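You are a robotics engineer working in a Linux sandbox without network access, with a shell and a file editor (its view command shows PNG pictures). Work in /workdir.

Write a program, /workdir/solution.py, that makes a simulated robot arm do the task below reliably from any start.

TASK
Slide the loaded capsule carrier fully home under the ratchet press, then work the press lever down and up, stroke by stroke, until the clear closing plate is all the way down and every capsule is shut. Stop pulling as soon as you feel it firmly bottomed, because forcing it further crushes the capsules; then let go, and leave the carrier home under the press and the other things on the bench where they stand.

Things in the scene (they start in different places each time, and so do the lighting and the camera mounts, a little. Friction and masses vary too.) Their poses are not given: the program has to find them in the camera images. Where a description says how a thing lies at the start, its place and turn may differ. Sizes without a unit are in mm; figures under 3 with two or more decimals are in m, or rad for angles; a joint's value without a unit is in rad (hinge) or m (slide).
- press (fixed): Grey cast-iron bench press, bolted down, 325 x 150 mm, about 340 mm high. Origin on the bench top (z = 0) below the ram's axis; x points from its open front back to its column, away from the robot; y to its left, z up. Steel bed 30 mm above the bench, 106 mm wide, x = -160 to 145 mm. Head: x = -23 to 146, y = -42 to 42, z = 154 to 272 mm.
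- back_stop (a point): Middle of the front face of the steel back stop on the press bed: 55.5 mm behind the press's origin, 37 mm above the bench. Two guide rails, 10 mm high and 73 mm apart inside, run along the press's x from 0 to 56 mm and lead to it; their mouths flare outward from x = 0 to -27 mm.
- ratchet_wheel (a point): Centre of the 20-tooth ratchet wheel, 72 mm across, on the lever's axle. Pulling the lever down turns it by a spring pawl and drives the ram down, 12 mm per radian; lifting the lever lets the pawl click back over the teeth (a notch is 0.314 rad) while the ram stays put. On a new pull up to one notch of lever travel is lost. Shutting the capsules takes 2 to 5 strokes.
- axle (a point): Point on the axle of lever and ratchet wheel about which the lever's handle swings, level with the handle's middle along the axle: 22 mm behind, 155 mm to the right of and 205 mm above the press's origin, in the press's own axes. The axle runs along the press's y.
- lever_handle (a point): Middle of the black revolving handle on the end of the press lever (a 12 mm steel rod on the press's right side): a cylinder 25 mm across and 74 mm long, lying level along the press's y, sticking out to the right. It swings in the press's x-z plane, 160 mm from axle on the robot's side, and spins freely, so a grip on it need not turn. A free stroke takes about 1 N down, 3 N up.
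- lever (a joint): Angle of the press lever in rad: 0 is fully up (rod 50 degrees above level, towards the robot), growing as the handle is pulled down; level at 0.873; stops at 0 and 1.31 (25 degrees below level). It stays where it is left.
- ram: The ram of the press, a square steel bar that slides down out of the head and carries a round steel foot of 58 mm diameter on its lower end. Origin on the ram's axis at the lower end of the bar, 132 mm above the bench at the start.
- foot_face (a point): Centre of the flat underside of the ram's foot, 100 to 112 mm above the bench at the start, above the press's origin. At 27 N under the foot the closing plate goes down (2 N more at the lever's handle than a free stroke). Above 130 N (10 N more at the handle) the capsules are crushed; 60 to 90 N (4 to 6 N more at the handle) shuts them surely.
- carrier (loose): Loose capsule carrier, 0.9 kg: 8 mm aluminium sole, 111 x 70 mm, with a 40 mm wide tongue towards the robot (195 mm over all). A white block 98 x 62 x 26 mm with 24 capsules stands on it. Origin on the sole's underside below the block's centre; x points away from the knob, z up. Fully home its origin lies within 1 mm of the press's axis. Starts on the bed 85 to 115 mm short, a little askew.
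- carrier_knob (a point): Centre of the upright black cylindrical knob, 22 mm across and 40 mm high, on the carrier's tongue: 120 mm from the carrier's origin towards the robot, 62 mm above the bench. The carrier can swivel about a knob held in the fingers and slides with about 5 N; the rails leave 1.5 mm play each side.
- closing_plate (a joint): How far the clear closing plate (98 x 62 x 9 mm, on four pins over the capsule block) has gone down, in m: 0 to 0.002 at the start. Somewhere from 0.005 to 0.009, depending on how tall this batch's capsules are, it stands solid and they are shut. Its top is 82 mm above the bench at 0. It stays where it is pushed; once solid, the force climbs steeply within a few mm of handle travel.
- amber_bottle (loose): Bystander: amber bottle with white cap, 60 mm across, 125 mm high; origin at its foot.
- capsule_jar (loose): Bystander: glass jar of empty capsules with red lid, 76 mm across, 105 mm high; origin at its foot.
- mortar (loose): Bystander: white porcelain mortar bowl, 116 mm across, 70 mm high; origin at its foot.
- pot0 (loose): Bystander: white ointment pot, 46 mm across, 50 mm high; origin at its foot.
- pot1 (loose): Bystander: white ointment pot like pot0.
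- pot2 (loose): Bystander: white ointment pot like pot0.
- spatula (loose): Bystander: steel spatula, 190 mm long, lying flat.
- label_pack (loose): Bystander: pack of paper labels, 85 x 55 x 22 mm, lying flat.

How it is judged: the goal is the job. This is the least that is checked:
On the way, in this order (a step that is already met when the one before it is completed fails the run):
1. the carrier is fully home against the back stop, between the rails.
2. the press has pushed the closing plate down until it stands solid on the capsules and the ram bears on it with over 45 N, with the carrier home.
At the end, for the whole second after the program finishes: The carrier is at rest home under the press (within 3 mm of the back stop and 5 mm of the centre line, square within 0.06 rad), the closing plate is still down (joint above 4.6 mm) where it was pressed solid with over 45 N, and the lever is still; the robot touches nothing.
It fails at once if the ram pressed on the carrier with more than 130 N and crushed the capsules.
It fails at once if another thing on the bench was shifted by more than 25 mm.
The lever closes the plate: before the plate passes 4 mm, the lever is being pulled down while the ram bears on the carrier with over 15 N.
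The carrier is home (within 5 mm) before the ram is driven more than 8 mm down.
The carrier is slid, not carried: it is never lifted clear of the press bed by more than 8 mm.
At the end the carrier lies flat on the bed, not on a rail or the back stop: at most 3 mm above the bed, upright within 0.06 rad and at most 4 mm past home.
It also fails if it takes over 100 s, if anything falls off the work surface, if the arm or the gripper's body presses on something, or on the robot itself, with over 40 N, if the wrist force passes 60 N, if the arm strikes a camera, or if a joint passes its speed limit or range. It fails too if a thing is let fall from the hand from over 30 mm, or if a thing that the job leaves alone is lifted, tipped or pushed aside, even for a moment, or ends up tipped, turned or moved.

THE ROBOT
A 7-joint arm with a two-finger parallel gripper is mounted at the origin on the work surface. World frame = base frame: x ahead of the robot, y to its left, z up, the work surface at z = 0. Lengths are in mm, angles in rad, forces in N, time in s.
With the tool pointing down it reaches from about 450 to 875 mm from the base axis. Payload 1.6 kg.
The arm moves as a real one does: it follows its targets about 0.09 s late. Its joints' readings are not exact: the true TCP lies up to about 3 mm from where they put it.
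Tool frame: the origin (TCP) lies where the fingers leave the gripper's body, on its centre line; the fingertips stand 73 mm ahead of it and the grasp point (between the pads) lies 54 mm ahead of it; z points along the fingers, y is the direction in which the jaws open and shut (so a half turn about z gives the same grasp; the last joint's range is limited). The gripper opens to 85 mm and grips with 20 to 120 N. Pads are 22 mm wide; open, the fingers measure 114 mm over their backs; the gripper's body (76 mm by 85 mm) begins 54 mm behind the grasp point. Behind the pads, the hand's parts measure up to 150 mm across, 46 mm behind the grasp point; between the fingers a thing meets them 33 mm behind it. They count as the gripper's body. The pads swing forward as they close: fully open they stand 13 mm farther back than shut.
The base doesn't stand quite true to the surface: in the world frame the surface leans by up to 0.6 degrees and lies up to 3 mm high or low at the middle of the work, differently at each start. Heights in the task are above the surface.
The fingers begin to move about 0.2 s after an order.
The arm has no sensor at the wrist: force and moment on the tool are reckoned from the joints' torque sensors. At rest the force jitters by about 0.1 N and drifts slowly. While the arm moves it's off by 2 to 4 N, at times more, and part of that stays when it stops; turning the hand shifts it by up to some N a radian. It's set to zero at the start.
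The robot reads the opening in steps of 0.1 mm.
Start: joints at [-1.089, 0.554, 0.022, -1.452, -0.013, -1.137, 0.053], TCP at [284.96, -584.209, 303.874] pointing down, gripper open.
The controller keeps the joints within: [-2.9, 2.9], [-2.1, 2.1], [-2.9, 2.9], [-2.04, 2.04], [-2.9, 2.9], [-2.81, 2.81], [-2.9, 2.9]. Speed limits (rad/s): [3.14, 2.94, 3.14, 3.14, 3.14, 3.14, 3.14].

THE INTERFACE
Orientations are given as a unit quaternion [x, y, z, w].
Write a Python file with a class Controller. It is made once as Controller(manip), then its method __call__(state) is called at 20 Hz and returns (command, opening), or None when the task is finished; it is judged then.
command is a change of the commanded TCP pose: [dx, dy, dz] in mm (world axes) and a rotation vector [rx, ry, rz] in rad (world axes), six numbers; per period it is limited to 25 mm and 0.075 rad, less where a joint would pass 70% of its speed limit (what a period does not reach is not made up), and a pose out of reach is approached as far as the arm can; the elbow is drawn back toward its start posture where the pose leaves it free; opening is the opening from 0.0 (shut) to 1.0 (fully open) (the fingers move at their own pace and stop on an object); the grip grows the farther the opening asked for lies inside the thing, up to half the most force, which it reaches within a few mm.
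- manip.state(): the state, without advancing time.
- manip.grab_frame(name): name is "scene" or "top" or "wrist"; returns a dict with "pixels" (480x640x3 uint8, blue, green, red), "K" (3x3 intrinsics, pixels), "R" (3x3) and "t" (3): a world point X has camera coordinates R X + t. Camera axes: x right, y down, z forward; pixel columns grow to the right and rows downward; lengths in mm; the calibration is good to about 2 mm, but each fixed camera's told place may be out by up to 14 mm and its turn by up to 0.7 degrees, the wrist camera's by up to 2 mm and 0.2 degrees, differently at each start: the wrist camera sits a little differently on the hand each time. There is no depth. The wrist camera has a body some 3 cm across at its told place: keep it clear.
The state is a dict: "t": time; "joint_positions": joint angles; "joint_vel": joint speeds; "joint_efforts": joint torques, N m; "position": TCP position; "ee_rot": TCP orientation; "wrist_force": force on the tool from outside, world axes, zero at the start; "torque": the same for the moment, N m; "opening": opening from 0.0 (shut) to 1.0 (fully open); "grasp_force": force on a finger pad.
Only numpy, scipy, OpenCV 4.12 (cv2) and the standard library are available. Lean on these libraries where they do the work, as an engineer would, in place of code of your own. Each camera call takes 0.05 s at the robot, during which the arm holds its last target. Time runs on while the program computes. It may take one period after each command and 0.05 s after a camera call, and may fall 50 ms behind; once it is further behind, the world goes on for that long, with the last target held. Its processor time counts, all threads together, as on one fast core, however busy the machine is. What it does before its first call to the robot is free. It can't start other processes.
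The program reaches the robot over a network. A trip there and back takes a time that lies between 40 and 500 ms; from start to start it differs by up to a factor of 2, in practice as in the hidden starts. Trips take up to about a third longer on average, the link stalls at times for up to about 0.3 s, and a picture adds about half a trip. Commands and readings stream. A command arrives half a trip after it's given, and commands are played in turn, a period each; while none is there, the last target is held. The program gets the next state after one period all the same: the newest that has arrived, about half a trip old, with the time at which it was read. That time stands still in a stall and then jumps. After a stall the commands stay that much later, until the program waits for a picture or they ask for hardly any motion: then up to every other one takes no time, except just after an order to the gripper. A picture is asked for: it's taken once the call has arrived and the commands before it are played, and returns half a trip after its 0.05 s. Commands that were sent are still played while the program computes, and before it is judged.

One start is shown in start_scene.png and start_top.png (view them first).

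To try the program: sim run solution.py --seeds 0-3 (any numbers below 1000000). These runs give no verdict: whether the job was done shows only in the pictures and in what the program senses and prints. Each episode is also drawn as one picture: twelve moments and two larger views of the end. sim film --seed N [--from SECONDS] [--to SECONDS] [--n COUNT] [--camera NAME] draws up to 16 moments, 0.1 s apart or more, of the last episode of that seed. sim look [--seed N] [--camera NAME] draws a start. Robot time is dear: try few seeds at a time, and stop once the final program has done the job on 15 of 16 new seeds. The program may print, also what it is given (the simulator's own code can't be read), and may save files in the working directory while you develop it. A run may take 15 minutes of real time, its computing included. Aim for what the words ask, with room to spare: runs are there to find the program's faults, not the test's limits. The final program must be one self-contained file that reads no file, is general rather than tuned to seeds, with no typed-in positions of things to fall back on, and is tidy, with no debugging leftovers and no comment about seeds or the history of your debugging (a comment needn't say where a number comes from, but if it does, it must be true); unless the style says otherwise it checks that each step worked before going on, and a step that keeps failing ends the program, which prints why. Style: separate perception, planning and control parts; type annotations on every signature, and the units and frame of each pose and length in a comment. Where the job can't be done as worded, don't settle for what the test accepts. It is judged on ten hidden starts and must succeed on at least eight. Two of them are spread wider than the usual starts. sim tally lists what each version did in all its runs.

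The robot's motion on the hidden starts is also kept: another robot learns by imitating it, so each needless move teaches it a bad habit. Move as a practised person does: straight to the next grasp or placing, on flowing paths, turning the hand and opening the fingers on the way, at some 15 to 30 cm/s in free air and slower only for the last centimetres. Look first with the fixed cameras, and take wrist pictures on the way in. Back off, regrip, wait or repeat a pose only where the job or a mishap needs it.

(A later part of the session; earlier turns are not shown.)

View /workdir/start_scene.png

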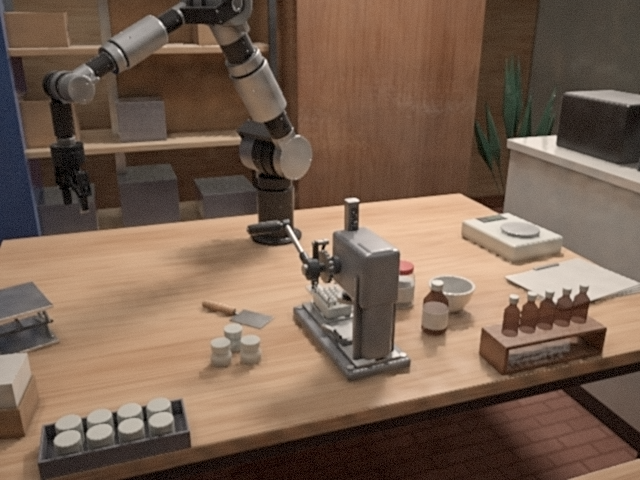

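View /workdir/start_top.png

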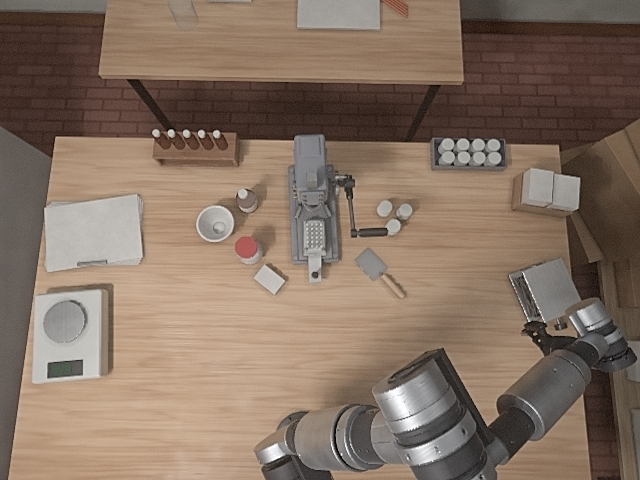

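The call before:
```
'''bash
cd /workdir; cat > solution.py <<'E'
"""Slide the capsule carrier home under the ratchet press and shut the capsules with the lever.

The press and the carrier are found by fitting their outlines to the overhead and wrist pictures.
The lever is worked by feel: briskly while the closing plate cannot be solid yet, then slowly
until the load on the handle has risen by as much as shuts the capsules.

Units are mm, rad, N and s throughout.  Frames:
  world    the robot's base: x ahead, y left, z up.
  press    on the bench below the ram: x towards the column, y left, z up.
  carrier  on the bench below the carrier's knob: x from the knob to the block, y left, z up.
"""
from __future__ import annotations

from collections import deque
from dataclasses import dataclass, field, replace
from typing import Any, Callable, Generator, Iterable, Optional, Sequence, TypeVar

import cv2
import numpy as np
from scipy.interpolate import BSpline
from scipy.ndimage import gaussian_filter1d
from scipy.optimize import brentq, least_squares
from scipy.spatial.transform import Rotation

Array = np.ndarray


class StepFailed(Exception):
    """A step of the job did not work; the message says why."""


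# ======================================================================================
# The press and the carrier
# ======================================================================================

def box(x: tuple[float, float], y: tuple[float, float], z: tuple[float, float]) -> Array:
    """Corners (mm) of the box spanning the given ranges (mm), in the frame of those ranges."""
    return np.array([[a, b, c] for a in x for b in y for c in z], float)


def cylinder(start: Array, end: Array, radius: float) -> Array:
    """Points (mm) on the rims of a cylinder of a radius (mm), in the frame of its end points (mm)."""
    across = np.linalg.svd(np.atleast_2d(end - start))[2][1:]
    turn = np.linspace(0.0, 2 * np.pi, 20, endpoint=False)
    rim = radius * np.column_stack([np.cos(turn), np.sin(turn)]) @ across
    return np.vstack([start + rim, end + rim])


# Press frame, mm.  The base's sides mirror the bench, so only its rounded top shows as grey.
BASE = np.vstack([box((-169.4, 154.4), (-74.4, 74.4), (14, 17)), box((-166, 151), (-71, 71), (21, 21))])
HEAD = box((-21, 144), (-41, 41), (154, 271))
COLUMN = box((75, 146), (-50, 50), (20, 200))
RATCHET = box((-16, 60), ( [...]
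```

```bash
cd /workdir; cat > tp2.py <<'E'
import pickle,glob,time
from solution import *
np.set_printoptions(precision=2,suppress=True)
for fn in sorted(glob.glob('data/r_*.pkl')):
    D=pickle.load(open(fn,'rb'));t=time.time();P,q=survey(View(D['fr'][0]));t1=time.time()
    W=[View(f,FINGERS) for f in D['fr'] if f['name']=='wrist'];A=locate_press(W[0],P,q);C=locate_carrier(W[0],A);t2=time.time()
    B=locate_press(W[1],A,q);H=locate_carrier(W[1],B);h,a=locate_lever(W[1],B,q)
    g=[s for s in D['L'] if s['lv'] is not None];qt=LEVER_LEVEL-np.arctan2(*((Frame.of(D['press']).from_world(g[0]['position']+[0,0,-54])-g[-1]['lv'][6:9])*[-1,1,1])[[2,0]])
    print(A.from_world(P.origin),A.from_world(B.origin),'car',A.from_world(C.origin),'%.3f'%(C.yaw-A.yaw),'home',B.from_world(H.origin),'q %.2f %.3f true %.3f'%(q,a,qt),'t %.2f %.2f %.2f'%(t1-t,t2-t1,time.time()-t2))
d=pickle.load(open(sorted(glob.glob('data/w_*'))[0],'rb'));P,q=survey(View(d['top']))
for f in d['fr'][:8]:
    v=View(f,FINGERS)
    try: A=locate_press(v,P,q);C=locate_carrier(v,A);print(A.values,A.from_world(C.origin),C.yaw-A.yaw)
    except StepFailed as e: print(e)
# overhead survey on the uncalibrated look pictures, with a borrowed calibration
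O=[]
for k in range(2,26):
    f=dict(d['top'],pixels=cv2.imread('pics/look_%d.png'%k));v=View(f)
    try: P,q=survey(v)
    except StepFailed as e: print(k,e);continue
    im=cv2.resize(f['pixels'],None,fx=2,fy=2)
    for p in (BASE,HEAD,lever_parts(q)[0]): cv2.polylines(im,[cv2.convexHull((v.project(P.to_world(p))*2+.5).astype(np.int32))],True,(0,255,0))
    x,y=(v.project(P.origin[None])[0]*2).astype(int);O.append(cv2.putText(im[y-200:y+160,x-90:x+190].copy(),'%.2f'%q,(5,20),0,.6,(255,255,255)))
cv2.imwrite('t.png',np.vstack([np.hstack(O[k*8:k*8+8]) for k in range(3)]))
E
python3 tp2.py
```

View /workdir/t.png

```text
{} F pct [ 52.  60.  69.  83. 102. 111. 116.] <45 [] >130 [] in60-90 0.74 t [17.6 25.3 39.1] slow [ 9.  16.5 29.8] strokes [  0   0   0 228 372] d-rtt [0.07 0.11 0.17]
{'CREEP_LEAD': 2.0} F pct [ 58.  65.  70.  87. 105. 113. 120.] <45 [] >130 [] in60-90 0.62 t [18.4 27.3 44.3] slow [ 9.9 18.2 35. ] strokes [  0   0   0 226 374] d-rtt [0.07 0.11 0.16]
{'CREEP_LEAD': 2.8} F pct [ 56.  64.  68.  83.  99. 104. 118.] <45 [] >130 [] in60-90 0.78 t [17.2 24.8 35.7] slow [ 8.2 16.2 27.7] strokes [  0   0   0 230 370] d-rtt [0.07 0.11 0.16]
{'RT': 2.2} F pct [ 61.  68.  73.  93. 124. 140. 154.] <45 [] >130 [ 32  38  60 119 127 306 321 329 362 410 429 458 486 515 531 539 595 596] in60-90 0.43 t [20.8 30.7 42.8] slow [11.2 21.1 32.4] strokes [  0   0   0 227 373] d-rtt [-0.33  0.03  0.17]

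real	5m27.133s
user	20m50.947s
sys	0m1.178s
```

```text
[-10.45  22.92   2.43] [-0.8  -0.9  -0.07] car [-226.38    0.06   -0.  ] -0.002 home [-120.36   -3.98    0.  ] q 0.43 0.420 true 0.460 t 0.56 0.19 0.45
[10.64  6.52 -1.85] [ 1.06 -0.64  0.84] car [-216.9     9.25   -0.  ] -0.009 home [-122.14   -2.55   -0.  ] q 0.60 0.643 true 0.632 t 0.45 0.20 0.52
[-8.02 -0.2  -0.34] [-2.22 -0.68  0.08] car [-234.6     5.17   -0.  ] -0.026 home [-120.79   -2.4     0.  ] q 0.25 0.325 true 0.338 t 0.50 0.20 0.40
[-9.11  6.48 -2.01] [-1.18 -3.57  0.61] car [-219.26   -3.16   -0.  ] 0.037 home [-121.87   -3.66    0.  ] q 0.28 0.352 true 0.326 t 0.42 0.23 0.44
[-13.56   1.95  -1.68] [ 0.77 -0.68  1.17] car [-217.17    3.43   -0.  ] 0.006 home [-121.78   -3.19    0.  ] q 0.45 0.487 true 0.486 t 0.42 0.19 0.57
[689.39  36.79   0.94  -0.2 ] [-211.04    1.32    0.  ] 0.06402126407174674
[689.24  38.63   4.43  -0.19] [-210.72    0.83   -0.  ] 0.04477000240046153
[688.19  39.2    5.1   -0.19] [-210.06    1.28   -0.  ] 0.03976274530829649
[689.08  39.43   3.98  -0.19] [-210.13    0.42   -0.  ] 0.02724575648150515
[688.95  39.57   5.47  -0.19] [-210.12    0.74   -0.  ] 0.03173800371210525
[689.81  38.4    3.42  -0.19] [-210.34    0.83   -0.  ] 0.0030340542795786463
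[689.55  39.48   6.16  -0.19] [-209.81    0.3    -0.  ] 0.031396792970297904
[690.    38.13   2.72  -0.19] [-210.52    0.77   -0.  ] 0.0026771412358194135
```

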